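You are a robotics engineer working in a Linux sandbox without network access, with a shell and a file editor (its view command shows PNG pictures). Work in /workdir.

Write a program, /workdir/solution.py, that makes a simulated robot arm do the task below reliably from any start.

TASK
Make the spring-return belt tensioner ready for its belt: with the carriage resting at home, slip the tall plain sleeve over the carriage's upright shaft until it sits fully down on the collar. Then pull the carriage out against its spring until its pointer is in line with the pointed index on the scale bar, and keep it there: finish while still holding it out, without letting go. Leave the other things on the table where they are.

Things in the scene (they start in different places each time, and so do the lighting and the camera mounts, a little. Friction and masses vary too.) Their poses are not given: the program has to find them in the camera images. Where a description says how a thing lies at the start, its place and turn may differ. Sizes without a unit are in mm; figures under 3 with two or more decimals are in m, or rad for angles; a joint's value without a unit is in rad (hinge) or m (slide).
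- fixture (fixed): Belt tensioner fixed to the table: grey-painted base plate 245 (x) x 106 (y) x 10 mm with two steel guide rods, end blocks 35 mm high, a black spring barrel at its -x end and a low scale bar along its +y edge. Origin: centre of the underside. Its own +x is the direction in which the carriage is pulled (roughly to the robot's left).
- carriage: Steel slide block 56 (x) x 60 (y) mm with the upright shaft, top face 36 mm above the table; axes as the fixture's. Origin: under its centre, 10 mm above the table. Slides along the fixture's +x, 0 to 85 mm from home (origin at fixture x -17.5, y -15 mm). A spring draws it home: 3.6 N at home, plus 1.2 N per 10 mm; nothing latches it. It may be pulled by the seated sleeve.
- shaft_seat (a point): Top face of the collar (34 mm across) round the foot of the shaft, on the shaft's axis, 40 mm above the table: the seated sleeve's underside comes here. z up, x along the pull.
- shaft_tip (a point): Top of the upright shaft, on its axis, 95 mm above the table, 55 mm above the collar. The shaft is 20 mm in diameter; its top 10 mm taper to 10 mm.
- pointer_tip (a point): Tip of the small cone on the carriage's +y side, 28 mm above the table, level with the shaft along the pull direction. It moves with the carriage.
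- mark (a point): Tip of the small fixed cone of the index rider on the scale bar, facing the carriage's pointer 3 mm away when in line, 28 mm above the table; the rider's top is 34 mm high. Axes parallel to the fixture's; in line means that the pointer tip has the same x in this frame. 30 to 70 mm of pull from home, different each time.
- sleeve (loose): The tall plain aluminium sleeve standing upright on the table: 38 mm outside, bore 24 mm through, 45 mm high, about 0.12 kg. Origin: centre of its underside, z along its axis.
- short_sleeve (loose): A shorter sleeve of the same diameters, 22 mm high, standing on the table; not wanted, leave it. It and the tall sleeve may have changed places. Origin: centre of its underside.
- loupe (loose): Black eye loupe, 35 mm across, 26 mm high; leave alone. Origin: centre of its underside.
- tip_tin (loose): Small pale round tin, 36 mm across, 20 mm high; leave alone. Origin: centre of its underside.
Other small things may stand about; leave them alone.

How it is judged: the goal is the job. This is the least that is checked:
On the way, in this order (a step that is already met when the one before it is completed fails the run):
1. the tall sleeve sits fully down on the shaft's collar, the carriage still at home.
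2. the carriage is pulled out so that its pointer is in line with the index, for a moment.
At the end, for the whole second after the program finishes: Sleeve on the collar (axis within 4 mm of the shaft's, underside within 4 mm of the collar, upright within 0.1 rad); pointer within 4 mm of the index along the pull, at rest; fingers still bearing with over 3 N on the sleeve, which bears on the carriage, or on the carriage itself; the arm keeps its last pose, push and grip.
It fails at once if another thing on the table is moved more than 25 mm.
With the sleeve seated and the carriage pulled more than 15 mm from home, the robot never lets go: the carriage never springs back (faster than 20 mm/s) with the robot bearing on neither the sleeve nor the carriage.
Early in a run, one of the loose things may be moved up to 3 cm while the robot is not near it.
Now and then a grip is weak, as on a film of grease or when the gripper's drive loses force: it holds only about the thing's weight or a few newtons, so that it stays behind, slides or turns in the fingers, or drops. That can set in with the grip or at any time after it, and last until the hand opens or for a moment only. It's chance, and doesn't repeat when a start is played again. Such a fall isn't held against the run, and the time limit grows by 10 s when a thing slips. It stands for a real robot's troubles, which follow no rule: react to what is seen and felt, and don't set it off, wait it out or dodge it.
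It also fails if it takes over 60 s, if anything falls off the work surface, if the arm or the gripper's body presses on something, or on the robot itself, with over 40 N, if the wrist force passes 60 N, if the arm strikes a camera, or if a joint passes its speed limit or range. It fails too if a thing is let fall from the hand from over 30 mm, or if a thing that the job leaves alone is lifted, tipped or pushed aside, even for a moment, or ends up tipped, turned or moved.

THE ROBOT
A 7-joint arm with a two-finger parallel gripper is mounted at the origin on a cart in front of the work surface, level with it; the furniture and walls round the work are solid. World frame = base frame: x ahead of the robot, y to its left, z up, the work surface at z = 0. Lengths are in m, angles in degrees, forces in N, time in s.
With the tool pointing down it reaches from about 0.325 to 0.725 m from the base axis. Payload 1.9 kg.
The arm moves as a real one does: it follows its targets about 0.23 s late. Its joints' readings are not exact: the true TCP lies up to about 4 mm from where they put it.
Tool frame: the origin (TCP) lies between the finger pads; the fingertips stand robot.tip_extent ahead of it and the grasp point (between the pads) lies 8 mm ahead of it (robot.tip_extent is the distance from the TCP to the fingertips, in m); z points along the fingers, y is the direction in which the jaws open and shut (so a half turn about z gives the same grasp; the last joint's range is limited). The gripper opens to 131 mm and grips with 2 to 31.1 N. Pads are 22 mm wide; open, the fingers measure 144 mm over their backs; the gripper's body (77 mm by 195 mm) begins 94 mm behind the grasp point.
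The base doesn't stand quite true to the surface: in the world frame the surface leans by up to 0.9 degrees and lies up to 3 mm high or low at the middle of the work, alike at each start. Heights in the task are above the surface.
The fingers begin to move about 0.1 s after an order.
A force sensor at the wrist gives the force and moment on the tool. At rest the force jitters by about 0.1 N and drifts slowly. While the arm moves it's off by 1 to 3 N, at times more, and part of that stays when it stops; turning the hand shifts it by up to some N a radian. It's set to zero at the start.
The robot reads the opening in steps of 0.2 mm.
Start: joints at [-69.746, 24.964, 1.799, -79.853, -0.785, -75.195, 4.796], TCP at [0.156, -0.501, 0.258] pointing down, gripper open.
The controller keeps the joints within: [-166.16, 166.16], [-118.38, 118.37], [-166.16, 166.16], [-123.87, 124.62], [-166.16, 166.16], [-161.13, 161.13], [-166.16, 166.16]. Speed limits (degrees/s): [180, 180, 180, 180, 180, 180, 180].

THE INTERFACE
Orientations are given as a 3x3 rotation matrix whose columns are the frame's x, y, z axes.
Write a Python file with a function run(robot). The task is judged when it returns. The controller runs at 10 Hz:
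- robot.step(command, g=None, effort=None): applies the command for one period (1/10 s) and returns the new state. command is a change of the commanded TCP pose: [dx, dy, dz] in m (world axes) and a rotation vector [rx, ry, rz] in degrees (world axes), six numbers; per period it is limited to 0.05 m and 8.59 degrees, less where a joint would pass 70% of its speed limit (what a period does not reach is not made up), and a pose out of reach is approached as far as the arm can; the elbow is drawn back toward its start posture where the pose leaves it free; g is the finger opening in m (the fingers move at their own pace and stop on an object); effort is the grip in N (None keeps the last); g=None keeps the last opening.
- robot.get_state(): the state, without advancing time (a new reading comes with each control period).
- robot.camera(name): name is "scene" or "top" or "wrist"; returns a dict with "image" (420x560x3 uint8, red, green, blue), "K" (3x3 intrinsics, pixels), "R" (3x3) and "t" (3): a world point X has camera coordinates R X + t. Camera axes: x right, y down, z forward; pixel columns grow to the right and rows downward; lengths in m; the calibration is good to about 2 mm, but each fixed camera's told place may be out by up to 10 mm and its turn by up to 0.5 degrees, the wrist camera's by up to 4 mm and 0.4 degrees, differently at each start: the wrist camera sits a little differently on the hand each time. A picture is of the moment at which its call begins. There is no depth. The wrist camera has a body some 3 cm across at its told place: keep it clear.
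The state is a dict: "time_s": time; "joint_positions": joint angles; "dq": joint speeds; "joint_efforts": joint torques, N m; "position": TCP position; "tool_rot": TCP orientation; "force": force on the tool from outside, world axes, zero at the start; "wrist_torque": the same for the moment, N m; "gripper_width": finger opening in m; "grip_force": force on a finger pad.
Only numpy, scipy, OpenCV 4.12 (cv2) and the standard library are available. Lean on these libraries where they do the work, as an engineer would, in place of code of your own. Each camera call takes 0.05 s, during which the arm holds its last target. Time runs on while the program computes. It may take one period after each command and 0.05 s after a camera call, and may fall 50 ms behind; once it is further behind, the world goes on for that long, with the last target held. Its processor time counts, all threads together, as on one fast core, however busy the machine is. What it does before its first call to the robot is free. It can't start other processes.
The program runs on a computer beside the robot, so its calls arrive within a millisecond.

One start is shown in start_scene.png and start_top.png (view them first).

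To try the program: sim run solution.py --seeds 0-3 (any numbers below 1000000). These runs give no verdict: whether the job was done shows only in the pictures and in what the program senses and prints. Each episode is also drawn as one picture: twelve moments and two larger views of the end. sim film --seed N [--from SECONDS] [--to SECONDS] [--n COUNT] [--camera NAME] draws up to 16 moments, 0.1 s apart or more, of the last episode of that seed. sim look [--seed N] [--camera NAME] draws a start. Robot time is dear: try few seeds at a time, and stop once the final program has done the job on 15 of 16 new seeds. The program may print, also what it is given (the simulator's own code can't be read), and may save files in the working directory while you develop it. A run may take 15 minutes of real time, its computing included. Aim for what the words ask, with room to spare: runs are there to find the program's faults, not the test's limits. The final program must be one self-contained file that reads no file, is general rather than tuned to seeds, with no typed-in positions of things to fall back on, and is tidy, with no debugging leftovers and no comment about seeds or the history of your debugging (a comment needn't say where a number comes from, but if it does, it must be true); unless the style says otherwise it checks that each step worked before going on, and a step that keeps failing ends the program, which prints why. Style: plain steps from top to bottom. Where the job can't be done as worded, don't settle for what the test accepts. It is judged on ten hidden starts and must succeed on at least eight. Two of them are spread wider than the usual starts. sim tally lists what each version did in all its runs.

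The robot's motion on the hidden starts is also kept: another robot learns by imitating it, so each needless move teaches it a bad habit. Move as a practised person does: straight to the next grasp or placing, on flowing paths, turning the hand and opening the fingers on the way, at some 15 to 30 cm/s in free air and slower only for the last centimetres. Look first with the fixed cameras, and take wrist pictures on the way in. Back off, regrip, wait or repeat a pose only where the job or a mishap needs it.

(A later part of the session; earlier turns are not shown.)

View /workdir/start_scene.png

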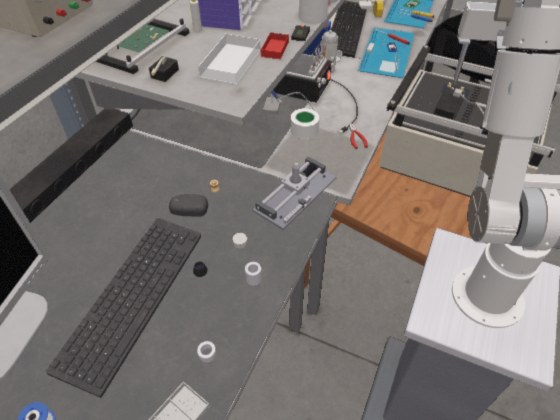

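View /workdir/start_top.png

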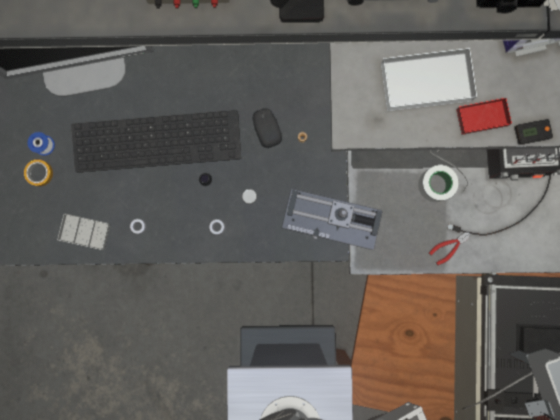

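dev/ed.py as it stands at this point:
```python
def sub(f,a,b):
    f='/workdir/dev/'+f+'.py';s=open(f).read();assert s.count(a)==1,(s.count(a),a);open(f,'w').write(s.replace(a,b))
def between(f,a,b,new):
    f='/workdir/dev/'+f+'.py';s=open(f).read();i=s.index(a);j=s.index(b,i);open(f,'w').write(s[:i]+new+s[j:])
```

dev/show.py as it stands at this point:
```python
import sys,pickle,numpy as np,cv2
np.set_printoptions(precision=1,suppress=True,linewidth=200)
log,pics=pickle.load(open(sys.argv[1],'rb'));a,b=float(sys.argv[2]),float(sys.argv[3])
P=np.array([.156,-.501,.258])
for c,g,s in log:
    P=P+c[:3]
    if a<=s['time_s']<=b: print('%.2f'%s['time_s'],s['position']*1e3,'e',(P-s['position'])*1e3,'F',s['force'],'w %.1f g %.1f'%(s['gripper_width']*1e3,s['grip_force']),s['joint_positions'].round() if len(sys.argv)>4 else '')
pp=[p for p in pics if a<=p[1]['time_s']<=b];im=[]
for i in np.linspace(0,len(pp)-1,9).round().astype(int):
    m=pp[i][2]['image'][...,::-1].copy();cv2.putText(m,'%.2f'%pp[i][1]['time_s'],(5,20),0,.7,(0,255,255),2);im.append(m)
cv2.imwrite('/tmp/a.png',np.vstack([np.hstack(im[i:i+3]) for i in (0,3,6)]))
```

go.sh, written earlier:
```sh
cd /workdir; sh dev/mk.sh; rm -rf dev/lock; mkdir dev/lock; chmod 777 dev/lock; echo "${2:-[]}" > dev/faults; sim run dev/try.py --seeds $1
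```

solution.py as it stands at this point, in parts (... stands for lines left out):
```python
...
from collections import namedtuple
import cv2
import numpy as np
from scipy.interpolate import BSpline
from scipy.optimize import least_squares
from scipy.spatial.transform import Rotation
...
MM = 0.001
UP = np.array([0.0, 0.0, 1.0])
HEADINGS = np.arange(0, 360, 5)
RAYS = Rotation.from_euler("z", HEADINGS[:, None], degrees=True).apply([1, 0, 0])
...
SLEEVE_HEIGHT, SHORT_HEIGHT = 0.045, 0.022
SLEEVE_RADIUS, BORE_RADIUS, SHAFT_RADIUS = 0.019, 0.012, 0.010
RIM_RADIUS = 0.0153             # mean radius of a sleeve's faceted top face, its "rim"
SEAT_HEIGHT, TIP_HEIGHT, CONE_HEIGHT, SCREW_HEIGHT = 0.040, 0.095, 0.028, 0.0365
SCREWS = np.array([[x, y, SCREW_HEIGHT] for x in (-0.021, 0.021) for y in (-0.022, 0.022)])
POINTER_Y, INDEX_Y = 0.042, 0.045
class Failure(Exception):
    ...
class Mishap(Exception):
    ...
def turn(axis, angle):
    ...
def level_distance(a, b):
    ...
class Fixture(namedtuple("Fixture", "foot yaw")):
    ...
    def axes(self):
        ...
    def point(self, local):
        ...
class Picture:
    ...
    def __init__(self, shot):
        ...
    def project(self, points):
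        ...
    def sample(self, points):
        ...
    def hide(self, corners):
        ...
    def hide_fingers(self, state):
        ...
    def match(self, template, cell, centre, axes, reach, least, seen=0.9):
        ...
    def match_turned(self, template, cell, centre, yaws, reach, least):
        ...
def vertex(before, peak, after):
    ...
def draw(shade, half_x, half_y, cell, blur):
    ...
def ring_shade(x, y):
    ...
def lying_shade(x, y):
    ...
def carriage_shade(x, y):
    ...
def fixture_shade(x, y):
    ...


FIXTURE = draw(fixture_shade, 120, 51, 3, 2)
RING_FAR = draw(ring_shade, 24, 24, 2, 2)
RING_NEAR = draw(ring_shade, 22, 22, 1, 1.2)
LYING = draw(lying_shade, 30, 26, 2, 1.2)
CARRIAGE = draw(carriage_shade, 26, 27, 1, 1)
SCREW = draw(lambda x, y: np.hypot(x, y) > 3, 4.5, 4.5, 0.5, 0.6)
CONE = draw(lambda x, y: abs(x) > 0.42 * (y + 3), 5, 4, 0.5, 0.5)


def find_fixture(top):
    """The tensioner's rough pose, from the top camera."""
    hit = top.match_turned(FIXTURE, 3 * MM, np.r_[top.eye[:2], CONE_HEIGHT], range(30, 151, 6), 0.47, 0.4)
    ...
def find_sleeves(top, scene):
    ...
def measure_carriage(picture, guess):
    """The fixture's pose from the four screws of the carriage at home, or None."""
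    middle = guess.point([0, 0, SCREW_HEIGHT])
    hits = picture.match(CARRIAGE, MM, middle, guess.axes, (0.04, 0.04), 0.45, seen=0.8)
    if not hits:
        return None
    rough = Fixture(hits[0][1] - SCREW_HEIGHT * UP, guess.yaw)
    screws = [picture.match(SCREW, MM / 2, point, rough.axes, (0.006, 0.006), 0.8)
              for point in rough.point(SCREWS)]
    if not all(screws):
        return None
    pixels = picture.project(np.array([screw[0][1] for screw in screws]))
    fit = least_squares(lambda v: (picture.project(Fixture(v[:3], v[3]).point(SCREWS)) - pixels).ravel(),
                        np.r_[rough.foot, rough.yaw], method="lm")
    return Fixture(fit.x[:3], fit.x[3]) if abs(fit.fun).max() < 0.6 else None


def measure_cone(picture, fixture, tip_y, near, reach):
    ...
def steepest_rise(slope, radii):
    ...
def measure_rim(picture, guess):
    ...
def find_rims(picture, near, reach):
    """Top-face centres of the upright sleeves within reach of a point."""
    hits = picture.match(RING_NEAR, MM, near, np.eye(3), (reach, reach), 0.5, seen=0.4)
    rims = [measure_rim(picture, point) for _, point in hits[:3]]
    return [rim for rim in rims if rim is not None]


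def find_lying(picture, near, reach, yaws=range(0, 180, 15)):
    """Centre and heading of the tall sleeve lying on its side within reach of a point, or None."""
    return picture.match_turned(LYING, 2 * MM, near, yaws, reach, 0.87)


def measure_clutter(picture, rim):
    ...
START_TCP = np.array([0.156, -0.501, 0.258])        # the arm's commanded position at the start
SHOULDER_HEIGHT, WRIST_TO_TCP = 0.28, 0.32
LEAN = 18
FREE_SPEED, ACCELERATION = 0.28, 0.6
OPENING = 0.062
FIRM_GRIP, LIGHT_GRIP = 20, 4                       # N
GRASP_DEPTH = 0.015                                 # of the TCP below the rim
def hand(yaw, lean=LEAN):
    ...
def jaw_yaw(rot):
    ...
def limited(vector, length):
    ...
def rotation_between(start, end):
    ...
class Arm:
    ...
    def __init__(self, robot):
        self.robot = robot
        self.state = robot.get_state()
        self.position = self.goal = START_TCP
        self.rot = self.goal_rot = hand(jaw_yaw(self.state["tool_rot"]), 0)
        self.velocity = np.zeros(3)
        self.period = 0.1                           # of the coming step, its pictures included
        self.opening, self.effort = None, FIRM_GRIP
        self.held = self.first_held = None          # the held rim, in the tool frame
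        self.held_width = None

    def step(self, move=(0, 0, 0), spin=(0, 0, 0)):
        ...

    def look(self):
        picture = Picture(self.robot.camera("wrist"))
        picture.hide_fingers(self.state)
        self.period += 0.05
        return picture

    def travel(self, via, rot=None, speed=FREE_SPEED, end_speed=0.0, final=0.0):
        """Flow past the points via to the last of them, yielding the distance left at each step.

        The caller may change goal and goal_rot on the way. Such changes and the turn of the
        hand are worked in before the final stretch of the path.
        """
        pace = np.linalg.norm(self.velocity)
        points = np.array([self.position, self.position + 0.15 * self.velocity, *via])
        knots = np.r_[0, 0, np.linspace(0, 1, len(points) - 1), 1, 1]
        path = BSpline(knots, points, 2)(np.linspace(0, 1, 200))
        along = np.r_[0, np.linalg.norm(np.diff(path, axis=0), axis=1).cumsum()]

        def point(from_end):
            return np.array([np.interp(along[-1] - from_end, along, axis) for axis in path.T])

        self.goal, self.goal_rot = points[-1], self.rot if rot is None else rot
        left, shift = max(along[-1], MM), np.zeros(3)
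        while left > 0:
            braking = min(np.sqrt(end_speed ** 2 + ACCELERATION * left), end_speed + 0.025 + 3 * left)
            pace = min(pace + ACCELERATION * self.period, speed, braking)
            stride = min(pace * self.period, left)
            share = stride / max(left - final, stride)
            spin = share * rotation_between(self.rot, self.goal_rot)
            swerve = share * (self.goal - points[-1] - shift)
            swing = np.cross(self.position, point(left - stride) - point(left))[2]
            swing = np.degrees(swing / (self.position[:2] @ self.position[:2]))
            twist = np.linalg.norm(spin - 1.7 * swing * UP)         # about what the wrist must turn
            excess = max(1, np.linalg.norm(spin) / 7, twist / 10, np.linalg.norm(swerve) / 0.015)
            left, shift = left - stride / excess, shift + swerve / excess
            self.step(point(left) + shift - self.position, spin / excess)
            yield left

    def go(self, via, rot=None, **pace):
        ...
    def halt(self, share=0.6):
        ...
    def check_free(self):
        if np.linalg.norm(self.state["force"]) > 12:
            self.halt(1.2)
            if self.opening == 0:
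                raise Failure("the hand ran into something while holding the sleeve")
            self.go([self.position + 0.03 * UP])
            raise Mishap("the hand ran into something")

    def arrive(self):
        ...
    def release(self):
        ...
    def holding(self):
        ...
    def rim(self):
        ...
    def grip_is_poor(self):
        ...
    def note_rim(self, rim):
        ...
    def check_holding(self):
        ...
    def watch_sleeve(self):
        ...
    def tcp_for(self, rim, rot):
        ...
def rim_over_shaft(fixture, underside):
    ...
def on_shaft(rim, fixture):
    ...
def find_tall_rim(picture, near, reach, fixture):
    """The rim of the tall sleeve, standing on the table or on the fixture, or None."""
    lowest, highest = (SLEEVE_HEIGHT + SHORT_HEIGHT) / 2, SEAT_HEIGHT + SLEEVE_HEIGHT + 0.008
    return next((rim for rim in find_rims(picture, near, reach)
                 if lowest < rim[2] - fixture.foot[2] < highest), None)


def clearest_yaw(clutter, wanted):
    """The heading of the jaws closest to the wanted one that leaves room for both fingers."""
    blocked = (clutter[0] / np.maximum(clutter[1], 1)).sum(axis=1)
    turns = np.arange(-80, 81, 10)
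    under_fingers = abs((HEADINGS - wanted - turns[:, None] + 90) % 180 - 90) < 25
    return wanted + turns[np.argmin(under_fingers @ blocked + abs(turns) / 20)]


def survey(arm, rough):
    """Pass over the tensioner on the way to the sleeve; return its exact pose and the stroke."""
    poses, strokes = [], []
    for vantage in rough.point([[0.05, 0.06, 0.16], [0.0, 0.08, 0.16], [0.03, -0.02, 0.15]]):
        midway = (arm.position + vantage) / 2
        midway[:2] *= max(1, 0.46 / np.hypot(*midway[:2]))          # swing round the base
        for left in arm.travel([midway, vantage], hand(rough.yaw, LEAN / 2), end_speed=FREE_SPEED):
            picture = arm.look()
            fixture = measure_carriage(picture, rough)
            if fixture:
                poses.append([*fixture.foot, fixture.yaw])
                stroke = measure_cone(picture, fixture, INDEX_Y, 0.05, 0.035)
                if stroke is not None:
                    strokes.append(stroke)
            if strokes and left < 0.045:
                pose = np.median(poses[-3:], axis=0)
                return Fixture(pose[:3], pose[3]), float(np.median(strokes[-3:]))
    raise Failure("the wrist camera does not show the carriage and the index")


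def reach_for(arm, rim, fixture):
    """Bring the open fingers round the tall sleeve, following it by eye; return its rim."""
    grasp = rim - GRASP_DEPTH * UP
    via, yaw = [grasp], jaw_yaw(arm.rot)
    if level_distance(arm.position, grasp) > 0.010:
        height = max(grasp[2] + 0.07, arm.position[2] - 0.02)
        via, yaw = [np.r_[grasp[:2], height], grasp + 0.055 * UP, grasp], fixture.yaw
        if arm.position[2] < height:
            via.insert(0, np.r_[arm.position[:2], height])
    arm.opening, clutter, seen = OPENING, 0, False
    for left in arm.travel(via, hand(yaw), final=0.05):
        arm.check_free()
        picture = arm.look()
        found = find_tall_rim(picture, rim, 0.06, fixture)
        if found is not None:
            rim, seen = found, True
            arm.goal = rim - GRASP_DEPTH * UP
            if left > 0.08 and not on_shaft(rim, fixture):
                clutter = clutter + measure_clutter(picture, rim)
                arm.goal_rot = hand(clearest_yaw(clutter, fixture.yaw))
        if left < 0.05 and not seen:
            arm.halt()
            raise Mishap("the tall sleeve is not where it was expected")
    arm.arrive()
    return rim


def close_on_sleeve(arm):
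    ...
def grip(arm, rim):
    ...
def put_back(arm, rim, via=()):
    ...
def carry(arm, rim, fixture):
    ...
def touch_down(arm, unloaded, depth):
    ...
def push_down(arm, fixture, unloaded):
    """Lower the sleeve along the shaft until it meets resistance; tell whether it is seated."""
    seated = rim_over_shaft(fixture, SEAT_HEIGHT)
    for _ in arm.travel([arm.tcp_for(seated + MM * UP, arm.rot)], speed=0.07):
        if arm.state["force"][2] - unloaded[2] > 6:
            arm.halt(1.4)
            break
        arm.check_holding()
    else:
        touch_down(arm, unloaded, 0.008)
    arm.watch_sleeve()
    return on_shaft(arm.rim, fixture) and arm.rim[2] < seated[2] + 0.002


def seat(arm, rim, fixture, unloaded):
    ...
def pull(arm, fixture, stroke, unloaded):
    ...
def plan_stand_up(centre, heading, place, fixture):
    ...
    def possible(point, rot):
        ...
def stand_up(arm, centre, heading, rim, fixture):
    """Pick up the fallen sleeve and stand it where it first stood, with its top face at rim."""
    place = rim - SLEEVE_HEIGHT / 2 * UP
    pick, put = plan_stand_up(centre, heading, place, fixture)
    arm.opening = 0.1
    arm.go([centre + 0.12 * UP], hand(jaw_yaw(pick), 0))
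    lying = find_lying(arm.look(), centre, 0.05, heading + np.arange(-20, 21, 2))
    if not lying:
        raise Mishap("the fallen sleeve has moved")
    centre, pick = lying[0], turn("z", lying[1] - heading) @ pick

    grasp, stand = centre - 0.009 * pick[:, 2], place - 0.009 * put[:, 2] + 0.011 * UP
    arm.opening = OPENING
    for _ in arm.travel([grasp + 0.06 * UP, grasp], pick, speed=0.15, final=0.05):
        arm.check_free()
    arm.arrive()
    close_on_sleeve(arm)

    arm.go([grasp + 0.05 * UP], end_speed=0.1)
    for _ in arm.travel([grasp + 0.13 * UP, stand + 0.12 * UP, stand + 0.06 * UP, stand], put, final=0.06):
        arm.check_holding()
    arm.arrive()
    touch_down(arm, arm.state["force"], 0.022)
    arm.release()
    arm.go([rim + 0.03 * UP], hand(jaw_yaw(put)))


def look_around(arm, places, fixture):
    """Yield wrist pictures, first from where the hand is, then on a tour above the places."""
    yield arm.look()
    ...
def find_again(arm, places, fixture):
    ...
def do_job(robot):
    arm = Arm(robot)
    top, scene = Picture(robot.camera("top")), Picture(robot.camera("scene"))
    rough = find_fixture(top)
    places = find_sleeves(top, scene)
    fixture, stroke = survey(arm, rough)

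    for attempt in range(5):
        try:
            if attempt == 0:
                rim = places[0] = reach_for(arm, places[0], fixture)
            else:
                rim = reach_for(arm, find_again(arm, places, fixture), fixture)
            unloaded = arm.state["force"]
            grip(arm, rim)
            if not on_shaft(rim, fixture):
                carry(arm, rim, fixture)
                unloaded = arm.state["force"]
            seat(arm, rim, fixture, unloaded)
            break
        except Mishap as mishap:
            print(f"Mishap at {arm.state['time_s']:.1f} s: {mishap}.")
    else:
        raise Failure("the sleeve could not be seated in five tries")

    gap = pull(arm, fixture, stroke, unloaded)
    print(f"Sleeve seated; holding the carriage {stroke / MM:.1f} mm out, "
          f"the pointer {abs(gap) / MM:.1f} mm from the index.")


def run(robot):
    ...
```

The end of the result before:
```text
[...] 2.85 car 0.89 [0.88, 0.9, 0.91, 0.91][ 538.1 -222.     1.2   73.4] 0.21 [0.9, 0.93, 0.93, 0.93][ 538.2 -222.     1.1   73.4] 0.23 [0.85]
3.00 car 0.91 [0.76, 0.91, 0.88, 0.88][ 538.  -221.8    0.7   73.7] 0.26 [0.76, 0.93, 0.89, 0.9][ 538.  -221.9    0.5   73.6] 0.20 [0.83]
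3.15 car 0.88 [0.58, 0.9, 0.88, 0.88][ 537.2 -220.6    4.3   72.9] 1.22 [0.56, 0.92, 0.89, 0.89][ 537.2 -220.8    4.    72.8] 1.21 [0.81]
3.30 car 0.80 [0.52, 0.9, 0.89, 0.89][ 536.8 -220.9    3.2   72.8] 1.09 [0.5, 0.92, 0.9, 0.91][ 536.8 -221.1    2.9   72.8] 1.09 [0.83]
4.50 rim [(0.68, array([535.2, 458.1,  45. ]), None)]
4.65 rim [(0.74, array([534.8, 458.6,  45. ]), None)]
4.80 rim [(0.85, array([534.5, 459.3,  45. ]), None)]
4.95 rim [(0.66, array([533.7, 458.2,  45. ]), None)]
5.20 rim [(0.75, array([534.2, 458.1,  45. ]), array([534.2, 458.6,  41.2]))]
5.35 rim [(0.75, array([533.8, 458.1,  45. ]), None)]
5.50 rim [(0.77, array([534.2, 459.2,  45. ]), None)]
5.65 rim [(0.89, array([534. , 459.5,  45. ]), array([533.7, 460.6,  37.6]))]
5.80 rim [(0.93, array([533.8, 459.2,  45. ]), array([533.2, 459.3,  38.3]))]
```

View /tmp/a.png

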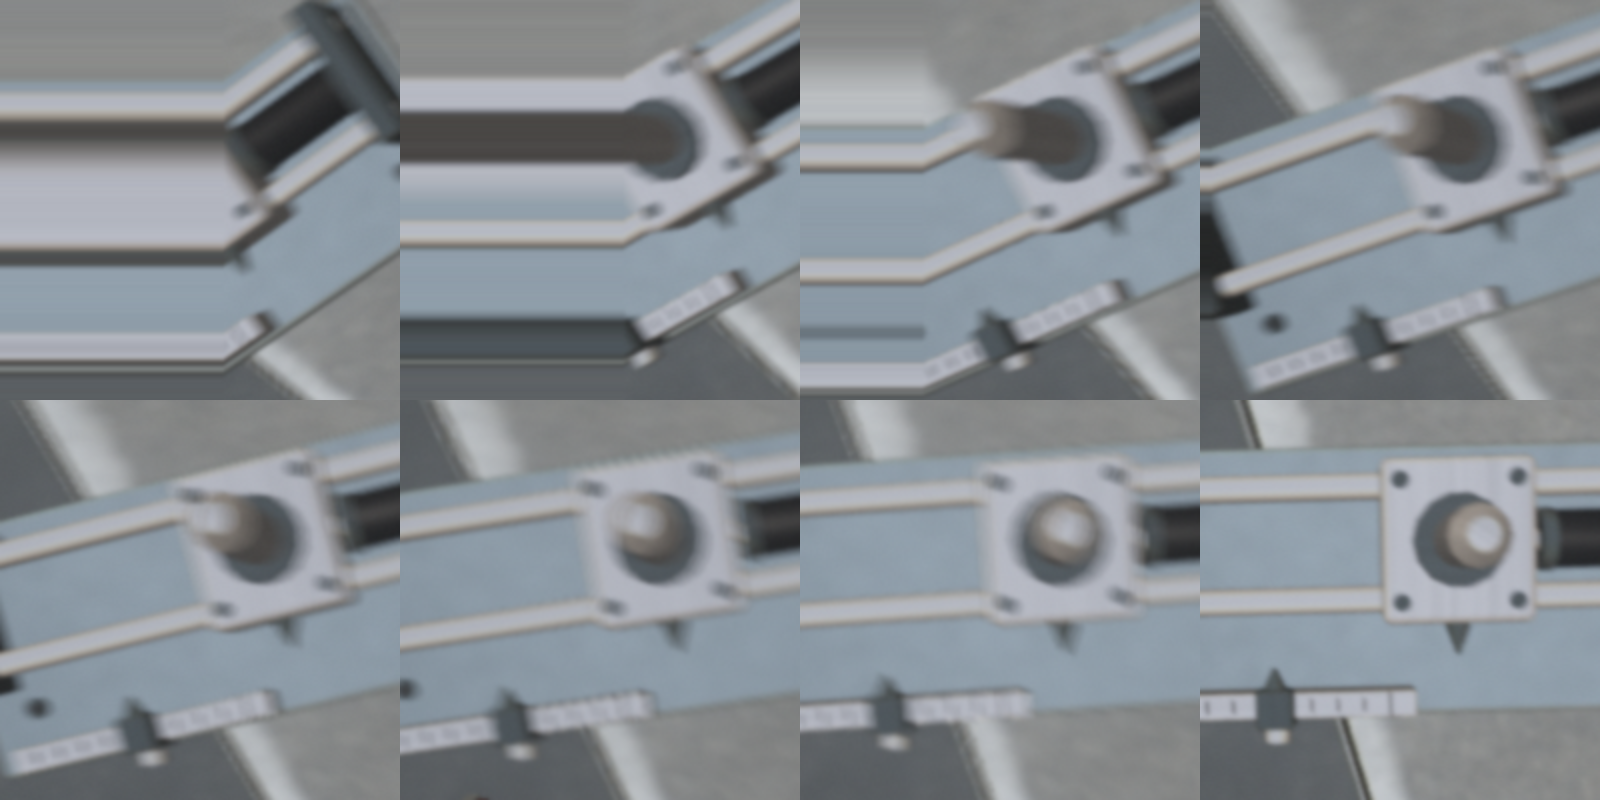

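```bash
cd /workdir/dev; python3 - <<'E'
from ed import *
sub('vision','(0.006, 0.006), 0.8)','(0.006, 0.006), 0.75)')
sub('vision','> 3, 4.5, 4.5, 0.5, 0.6)','> 3, 5, 5, 0.5, 1.2)')
sub('vision','''def find_lying''','''def spot_rim(picture, near):
    """Rough centre of the rim nearest to a point, or None; this works in a blurred picture too."""
    hits = picture.match(RING_NEAR, MM, near, np.eye(3), (0.045, 0.045), 0.6, seen=0.4)
    return min((point for _, point in hits), key=lambda point: level_distance(point, near), default=None)


def find_lying''')
sub('motion','end_speed=0.0, final=0.0)','end_speed=0.0, coast=0.0, final=0.0)')
sub('motion','final stretch of the path.\n','final stretch of the path. The hand slows to end_speed\n        the distance coast before the end.\n')
sub('motion','''            braking = min(np.sqrt(end_speed ** 2 + ACCELERATION * left), end_speed + 0.025 + 3 * left)''','''            room = max(left - coast, 0)
            braking = min(np.sqrt(end_speed ** 2 + ACCELERATION * room), end_speed + 0.025 + 3 * room)''')
sub('motion','''            self.go([self.position + 0.03 * UP])''','''            self.bumped_yaws.append(jaw_yaw(self.rot))
            self.go([self.position + 0.08 * UP])''')
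sub('motion','''        self.held_width = None
''','''        self.held_width = None
        self.bumped_yaws = []                       # jaw headings at which a finger met something
''')
between('steps','    lowest, highest =','    return next','''    lowest, highest = SHORT_HEIGHT + 0.008, SEAT_HEIGHT + SLEEVE_HEIGHT + 0.008
''')
between('steps','def clearest_yaw','def survey','''def clearest_yaw(arm, clutter, wanted):
    """The heading of the jaws closest to the wanted one that leaves room for both fingers."""
    yaws = wanted + np.arange(-90, 91, 10)

    def under_fingers(headings):
        return abs((np.asarray(headings) - yaws[:, None] + 90) % 180 - 90) < 30

    def turn_from(yaw):
        return abs((yaws - yaw + 180) % 360 - 180)

    blocked = under_fingers(HEADINGS) @ (clutter[0] / np.maximum(clutter[1], 1)).sum(axis=1)
    bumped = under_fingers(arm.bumped_yaws).any(axis=1)
    twist = turn_from(90 + np.degrees(np.arctan2(arm.goal[1], arm.goal[0])))    # of the last joint
    effort = turn_from(wanted) / 20 + turn_from(jaw_yaw(arm.goal_rot)) / 30 + twist / 100
    return yaws[np.argmin(blocked + effort + 100 * (bumped | (twist > 110)))]


''')
sub('steps','end_speed=FREE_SPEED):','end_speed=0.15, coast=0.12):')
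sub('steps','left < 0.045:','left < 0.025:')
between('steps','    arm.opening, clutter, seen','        if left < 0.05 and not','''    arm.opening = OPENING
    expected, clutter, measured = rim, 0, False
    for left in arm.travel(via, hand(yaw), final=0.05):
        arm.check_free()
        picture = arm.look()
        found = find_tall_rim(picture, expected, 0.06, fixture)
        measured |= found is not None
        if found is None and left > 0.05:
            found = spot_rim(picture, rim if measured else expected)
            if found is not None and measured and level_distance(found, rim) > 0.01:
                found = None
        if found is not None:
            rim = found
            arm.goal = rim - GRASP_DEPTH * UP
            if left > 0.05 and not on_shaft(rim, fixture):
                clutter = clutter + measure_clutter(picture, rim)
                arm.goal_rot = hand(clearest_yaw(arm, clutter, yaw))
''')
sub('steps','if left < 0.05 and not seen:','if left < 0.04 and not measured:')
sub('steps','seated[2] + 0.002','seated[2] + 0.004')
sub('steps','''    fixture, stroke = survey(arm, rough)
''','''    fixture, stroke = survey(arm, rough)
    places = [place + fixture.foot - rough.foot for place in places]    # less the top camera's error
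''')
E
sh go.sh 100; cd ..; python3 dev/show.py data/run_032* 1.3 11 j | cut -c1-140;  python3 dev/show.py data/run_032* 4.4 6.2 >/dev/null
```

View /tmp/a.png

```text
seed 100: ran (15.25 s, 0.1 s of it while the program computed)
  peaks (forces smoothed over 0.04 s; joint_speed as a share of its limit): {'wrist_N': 12.42, 'joint_speed': 0.4}
  printed:
     grip t=6.3 [0.5336 0.4613 0.0402] held [  4.3632   0.6015 -14.9049] err [-0.1433  0.1642 -0.1653] [ 49.  68.   8. -41. -23. -81. 124.] jawyaw 24
     seat t=11.2 [ 0.54   -0.2228  0.0001] 74 off [ 0.3 -0.5 -1.5] maxF [0.6 1.  2.6]
     end t=13.2 [0.06774007080495362, 0.06789996416866784] F [-11.8   0.4   3.3] dz -0.1 slip 0.4 grip 19.97039428618237
    Sleeve seated; holding the carriage 68.6 mm out, the pointer 0.4 mm from the index.
    log /workdir/data/run_032.pkl60
seed 100 drawn, picture: /workdir/pics/film_37_100.png
1 run
1.35 [ 302.9 -362.6  216.1] e [ 47.6  47.1 -13.7] F [ 0.2  0.3 -0.8] w 131.2 g 0.0 [-52.  17.   7. -99.  -1. -61.   5.]
1.50 [ 332.3 -334.3  207.6] e [ 47.5  46.8 -13.6] F [1.1 0.6 0.4] w 131.2 g 0.0 [ -48.   16.    8. -101.   -2.  -58.    5.]
1.65 [ 361.5 -306.3  199.7] e [ 42.4  41.7 -12.5] F [ 0.6  0.9 -0.4] w 131.2 g 0.0 [ -44.   16.   10. -103.   -2.  -56.    6.]
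1.80 [ 387.6 -281.   192.4] e [ 34.8  34.1 -10.6] F [-0.4  0.2  0.6] w 131.2 g 0.0 [ -40.   17.   11. -104.   -3.  -54.    7.]
1.95 [ 409.2 -259.9  186.1] e [29.2 28.3 -8.9] F [1.4 0.9 0. ] w 131.2 g 0.0 [ -37.   17.   12. -104.   -4.  -52.    7.]
2.10 [ 427.1 -242.4  180.7] e [27.3 26.  -8. ] F [0.4 0.2 0.7] w 131.2 g 0.0 [ -35.   18.   12. -104.   -5.  -51.    8.]
2.25 [ 443.4 -226.7  175.1] e [26.9 25.5 -7. ] F [0.4 0.5 0.4] w 131.2 g 0.0 [ -33.   19.   13. -104.   -5.  -50.    8.]
2.40 [ 459.8 -211.5  170.4] e [26.4 25.5 -6.8] F [-0.2  0.9  0.9] w 131.2 g 0.0 [ -30.   20.   13. -103.   -6.  -49.    9.]
2.55 [ 475.9 -196.2  165.7] e [19.1 44.7 -5.1] F [ 0.5  0.6 -0.4] w 131.2 g 0.0 [ -28.   21.   13. -103.   -7.  -49.    9.]
2.70 [ 489.6 -170.   162.4] e [ 9.9 60.2 -3.7] F [ 1.1 -0.1  0.4] w 107.9 g 0.0 [ -25.   21.   13. -103.   -8.  -47.   12.]
2.85 [ 497.1 -134.   158.9] e [ 5.4 66.1 -1.8] F [0.5 0.7 0.4] w 76.1 g 0.0 [ -20.   21.   13. -104.   -8.  -46.   16.]
3.00 [502.2 -93.7 157.2] e [ 2.7 67.6 -1.5] F [0.6 1.3 1. ] w 62.6 g 0.0 [ -15.   20.   12. -106.  -10.  -45.   22.]
3.15 [505.4 -52.2 155.8] e [ 1.5 68.1 -1.3] F [0.7 0.6 1.9] w 62.0 g 0.0 [  -9.   20.   12. -107.  -11.  -44.   28.]
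3.30 [507.7 -10.4 154.8] e [ 0.9 68.2 -1.4] F [ 0.7  1.9 -0.1] w 62.0 g 0.0 [  -3.   20.   11. -108.  -12.  -43.   34.]
3.45 [509.3  31.5 153.7] e [ 0.8 68.3 -1.5] F [0.9 0.7 0. ] w 62.0 g 0.0 [   3.   20.   11. -108.  -14.  -43.   40.]
3.60 [510.8  73.5 152.3] e [ 0.6 68.3 -1.2] F [-0.4  1.   1.5] w 62.0 g 0.0 [   8.   21.   11. -107.  -16.  -43.   46.]
3.75 [512.  115.3 151. ] e [ 0.6 68.4 -1.1] F [-0.   1.7  0. ] w 62.0 g 0.0 [  14.   23.   10. -106.  -18.  -44.   52.]
3.90 [513.1 157.3 149.7] e [ 0.8 68.4 -1.3] F [-0.7  1.6  0.6] w 62.0 g 0.0 [  19.   24.   10. -104.  -19.  -44.   58.]
4.05 [514.1 199.2 148. ] e [ 0.9 68.5 -1.7] F [1.  1.2 0. ] w 62.0 g 0.0 [  24.   26.   10. -101.  -21.  -46.   63.]
4.20 [515.2 241.  146. ] e [ 1.1 68.5 -2.2] F [0.2 1.6 0.1] w 62.0 g 0.0 [ 28.  28.  10. -98. -22. -47.  68.]
4.35 [516.4 282.3 143.4] e [ 1.1 69.  -3.2] F [0.4 1.6 1.1] w 62.0 g 0.0 [ 32.  31.  10. -94. -23. -49.  72.]
4.50 [517.4 323.9 139.9] e [ 2.8 48.1 -1.9] F [ 1.   1.6 -0.5] w 62.0 g 0.0 [ 36.  34.  10. -89. -25. -52.  75.]
4.65 [518.3 355.6 136.5] e [ 4.5 37.2 -1. ] F [ 0.1  0.2 -0.9] w 62.0 g 0.0 [ 39.  38.  10. -84. -25. -55.  81.]
4.80 [521.  379.1 133.5] e [ 4.4 35.3 -3.8] F [0.  0.7 0.9] w 62.0 g 0.0 [ 42.  41.   9. -78. -25. -60.  87.]
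4.95 [523.6 401.2 128.8] e [ 4.4 34.2 -6.1] F [-0.6  0.9  0.1] w 62.0 g 0.0 [ 44.  45.   8. -71. -25. -65.  94.]
5.10 [526.1 422.9 122.3] e [  4.5  32.  -10.4] F [-0.5 -0.1 -1.2] w 62.0 g 0.0 [ 46.  50.   8. -63. -25. -70. 100.]
5.25 [529.1 443.  113. ] e [  3.6  16.8 -22.1] F [-0.7 -0.5  0. ] w 62.0 g 0.0 [ 47.  54.   8. -55. -24. -75. 106.]
5.40 [530.4 454.9  96.5] e [  3.2   6.2 -31. ] F [-0.9  0.1 -0.2] w 62.0 g 0.0 [ 48.  59.   8. -48. -24. -80. 112.]
5.55 [531.8 459.5  74.2] e [  1.7   1.3 -31.2] F [-0.3  0.2  0.4] w 62.0 g 0.0 [ 48.  63.   8. -43. -24. -82. 118.]
5.70 [531.  460.3  50.4] e [  2.5   0.5 -20.1] F [ 0.2 -0.1  0.2] w 62.0 g 0.0 [ 48.  66.   8. -41. -23. -83. 122.]
5.85 [532.1 460.2  36.2] e [  1.4   0.7 -12.1] F [0.1 0.2 0.4] w 62.0 g 0.0 [ 48.  67.   8. -41. -23. -82. 123.]
6.00 [533.3 460.8  28.8] e [ 0.4  0.3 -3.8] F [0.1 0.2 0.5] w 62.0 g 0.0 [ 48.  68.   8. -41. -23. -81. 124.]
6.15 [533.5 460.9  25.7] e [ 0.3  0.3 -0.8] F [-0.1  0.1  0.5] w 62.0 g 0.0 [ 48.  68.   8. -41. -23. -81. 124.]
6.25 [533.7 460.9  25.2] e [ 0.   0.2 -0.3] F [0.1 0.  0.6] w 48.7 g 0.0 [ 48.  68.   8. -41. -23. -81. 124.]
6.35 [533.9 461.   25.1] e [-0.1  0.2 -0.2] F [ 0.  -0.1  0.6] w 37.6 g 20.0 [ 49.  68.   8. -41. -23. -81. 124.]
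6.50 [533.9 461.   25.1] e [-0.1  0.2 13.3] F [-0.1 -0.1  0.8] w 37.6 g 20.0 [ 49.  68.   7. -41. -23. -81. 124.]
6.65 [532.4 460.4  29.1] e [ 1.4  0.8 36.4] F [ 0.1  0.2 -1.6] w 37.6 g 20.0 [ 49.  68.   7. -41. -23. -82. 124.]
6.80 [534.4 460.8  50.5] e [ -0.4 -17.5  43.9] F [ 0.3  0.7 -0.8] w 37.6 g 20.0 [ 49.  67.   7. -40. -23. -83. 123.]
6.95 [533.5 453.6  76.6] e [  0.9 -51.5  25.9] F [-0.1  1.1  0.3] w 37.6 g 20.0 [ 48.  64.   7. -42. -22. -83. 121.]
7.10 [535.2 427.2  95.4] e [ -0.5 -66.8  12.8] F [ 0.8  0.2 -1.4] w 37.6 g 20.0 [ 47.  59.   5. -50. -21. -79. 118.]
7.25 [536.8 389.6 106.2] e [ -1.6 -70.9   6.8] F [ 0.2 -1.1 -0.4] w 37.6 g 20.0 [ 46.  53.   3. -59. -21. -74. 114.]
7.40 [537.7 348.4 112.9] e [ -2.1 -71.5   4.3] F [-0.6  0.3 -1.7] w 37.6 g 20.0 [ 44.  49.   1. -68. -20. -68. 110.]
7.55 [538.3 306.3 118.1] e [ -2.3 -71.2   2.9] F [ 0.9  0.5 -0. ] w 37.6 g 20.0 [ 42.  45.  -0. -75. -20. -63. 105.]
7.70 [538.6 264.1 122.4] e [ -2.2 -70.9   2.1] F [-0.3 -1.  -0.9] w 37.6 g 20.0 [ 40.  41.  -2. -82. -20. -58. 100.]
7.85 [539.1 221.8 126.4] e [ -2.3 -70.5   1.4] F [ 0.4 -0.7 -0.6] w 37.6 g 20.0 [ 37.  38.  -3. -88. -20. -53.  95.]
8.00 [539.6 179.6 130. ] e [ -2.4 -69.7   0.9] F [ 0.5 -0.  -0.6] w 37.6 g 20.0 [ 34.  35.  -4. -93. -20. -49.  89.]
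8.15 [540.1 137.6 133.5] e [ -2.4 -68.2   0.4] F [-0.6 -0.9 -0.4] w 37.6 g 20.0 [ 30.  32.  -4. -97. -20. -45.  82.]
8.30 [540.5  96.2 136.7] e [ -2.5 -66.7   0.1] F [ 0.9 -0.8 -1.3] w 37.6 g 20.0 [  26.   30.   -4. -100.  -20.  -42.   75.]
8.45 [540.7  54.8 139.8] e [ -2.3 -64.7  -0.3] F [ 0.8 -1.4 -1.2] w 37.6 g 20.0 [  21.   28.   -4. -103.  -20.  -39.   67.]
8.60 [540.9  15.1 142.6] e [ -2.1 -64.5  -0.4] F [-0.1 -0.5 -1.3] w 37.6 g 20.0 [  15.   26.   -3. -105.  -19.  -37.   59.]
8.75 [541.  -24.6 145.3] e [ -1.8 -64.5  -0.5] F [ 1.1 -1.3 -1.6] w 37.6 g 20.0 [   9.   25.   -2. -106.  -17.  -35.   50.]
8.90 [541.1 -64.4 147.8] e [ -1.5 -65.1  -0.6] F [-0.2 -0.5 -0.8] w 37.6 g 20.0 [   3.   24.   -0. -106.  -15.  -34.   40.]
9.05 [ 540.4 -104.5  149.6] e [ -0.3 -64.7  -0.3] F [-0.6 -0.9 -0.6] w 37.6 g 20.0 [  -5.   24.    2. -106.  -13.  -34.   30.]
9.20 [ 541.  -144.3  152.4] e [ -0.7 -57.   -2.2] F [-0.1 -1.1 -1. ] w 37.6 g 20.0 [ -12.   24.    4. -105.  -10.  -34.   20.]
9.35 [ 541.1 -180.5  154.4] e [ -0.7 -41.9  -9. ] F [ 0.6 -0.7 -1.9] w 37.6 g 20.0 [ -18.   24.    6. -103.   -8.  -35.   11.]
9.50 [ 540.7 -208.1  152.5] e [ -0.2 -14.2 -22.7] F [ 0.   0.3 -0.8] w 37.6 g 20.0 [ -23.   25.    8. -102.   -7.  -35.    6.]
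9.65 [ 540.4 -219.4  142.3] e [  0.1  -3.  -14.6] F [-0.1 -0.  -1.1] w 37.6 g 20.0 [ -24.   26.    8. -101.   -6.  -34.    3.]
9.80 [ 541.7 -220.5  133. ] e [ -1.2  -2.  -15.8] F [ 0.1  0.9 -0.9] w 37.6 g 20.0 [ -24.   27.    8. -101.   -5.  -33.    2.]
9.90 [ 541.6 -222.4  127.1] e [ -1.   -0.1 -16.9] F [-0.2  0.2 -0.7] w 37.6 g 20.0 [ -24.   28.    7. -102.   -5.  -33.    2.]
10.00 [ 540.7 -222.5  118.8] e [ -0.1   0.  -15.6] F [ 0.3 -0.1 -0.9] w 37.6 g 20.0 [ -24.   29.    7. -102.   -5.  -32.    2.]
10.10 [ 540.8 -222.5  111.5] e [ -0.2   0.1 -15.3] F [-0.4  0.3 -1. ] w 37.6 g 20.0 [ -24.   30.    6. -102.   -5.  -31.    2.]
10.20 [ 540.8 -222.6  104.2] e [ -0.2   0.2 -15. ] F [-0.5  0.7 -1.2] w 37.6 g 20.0 [ -23.   30.    6. -102.   -5.  -30.    1.]
10.30 [ 540.8 -222.6   97.2] e [ -0.2   0.1 -15. ] F [ 0.1  0.6 -1.6] w 37.6 g 20.0 [ -23.   31.    6. -103.   -4.  -29.    1.]
10.40 [ 540.9 -222.6   90.2] e [ -0.3   0.2 -13.9] F [-0.3  0.5 -0.8] w 37.6 g 20.0 [ -23.   32.    5. -103.   -4.  -28.    1.]
10.50 [ 540.8 -222.5   83.5] e [ -0.2   0.1 -11.3] F [ 0.5 -0.2 -1.2] w 37.6 g 20.0 [ -23.   33.    5. -103.   -4.  -27.    1.]
10.60 [ 540.7 -222.5   77.8] e [-0.1  0.1 -6.9] F [ 0.1  0.2 -0.5] w 37.6 g 20.0 [ -22.   33.    4. -103.   -4.  -26.    1.]
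10.70 [ 540.6 -222.5   73.9] e [ 0.   0.1 -3.7] F [ 0.   0.  -1.4] w 37.6 g 20.0 [ -22.   34.    4. -103.   -3.  -25.    0.]
10.80 [ 540.7 -222.6   71.8] e [-0.1  0.2 -2.4] F [ 0.3  0.2 -1. ] w 37.6 g 20.0 [ -22.   34.    4. -103.   -3.  -25.    0.]
10.90 [ 540.5 -222.5   70.3] e [ 0.1  0.1 -1.6] F [-0.   0.5 -1. ] w 37.6 g 20.0 [ -22.   34.    4. -103.   -3.  -25.   -0.]
11.00 [ 540.1 -222.4   69.1] e [ 0.5  0.1 -1.1] F [ 0.1  0.5 -0.9] w 37.6 g 20.0 [ -22.   34.    3. -103.   -3.  -25.   -0.]
```

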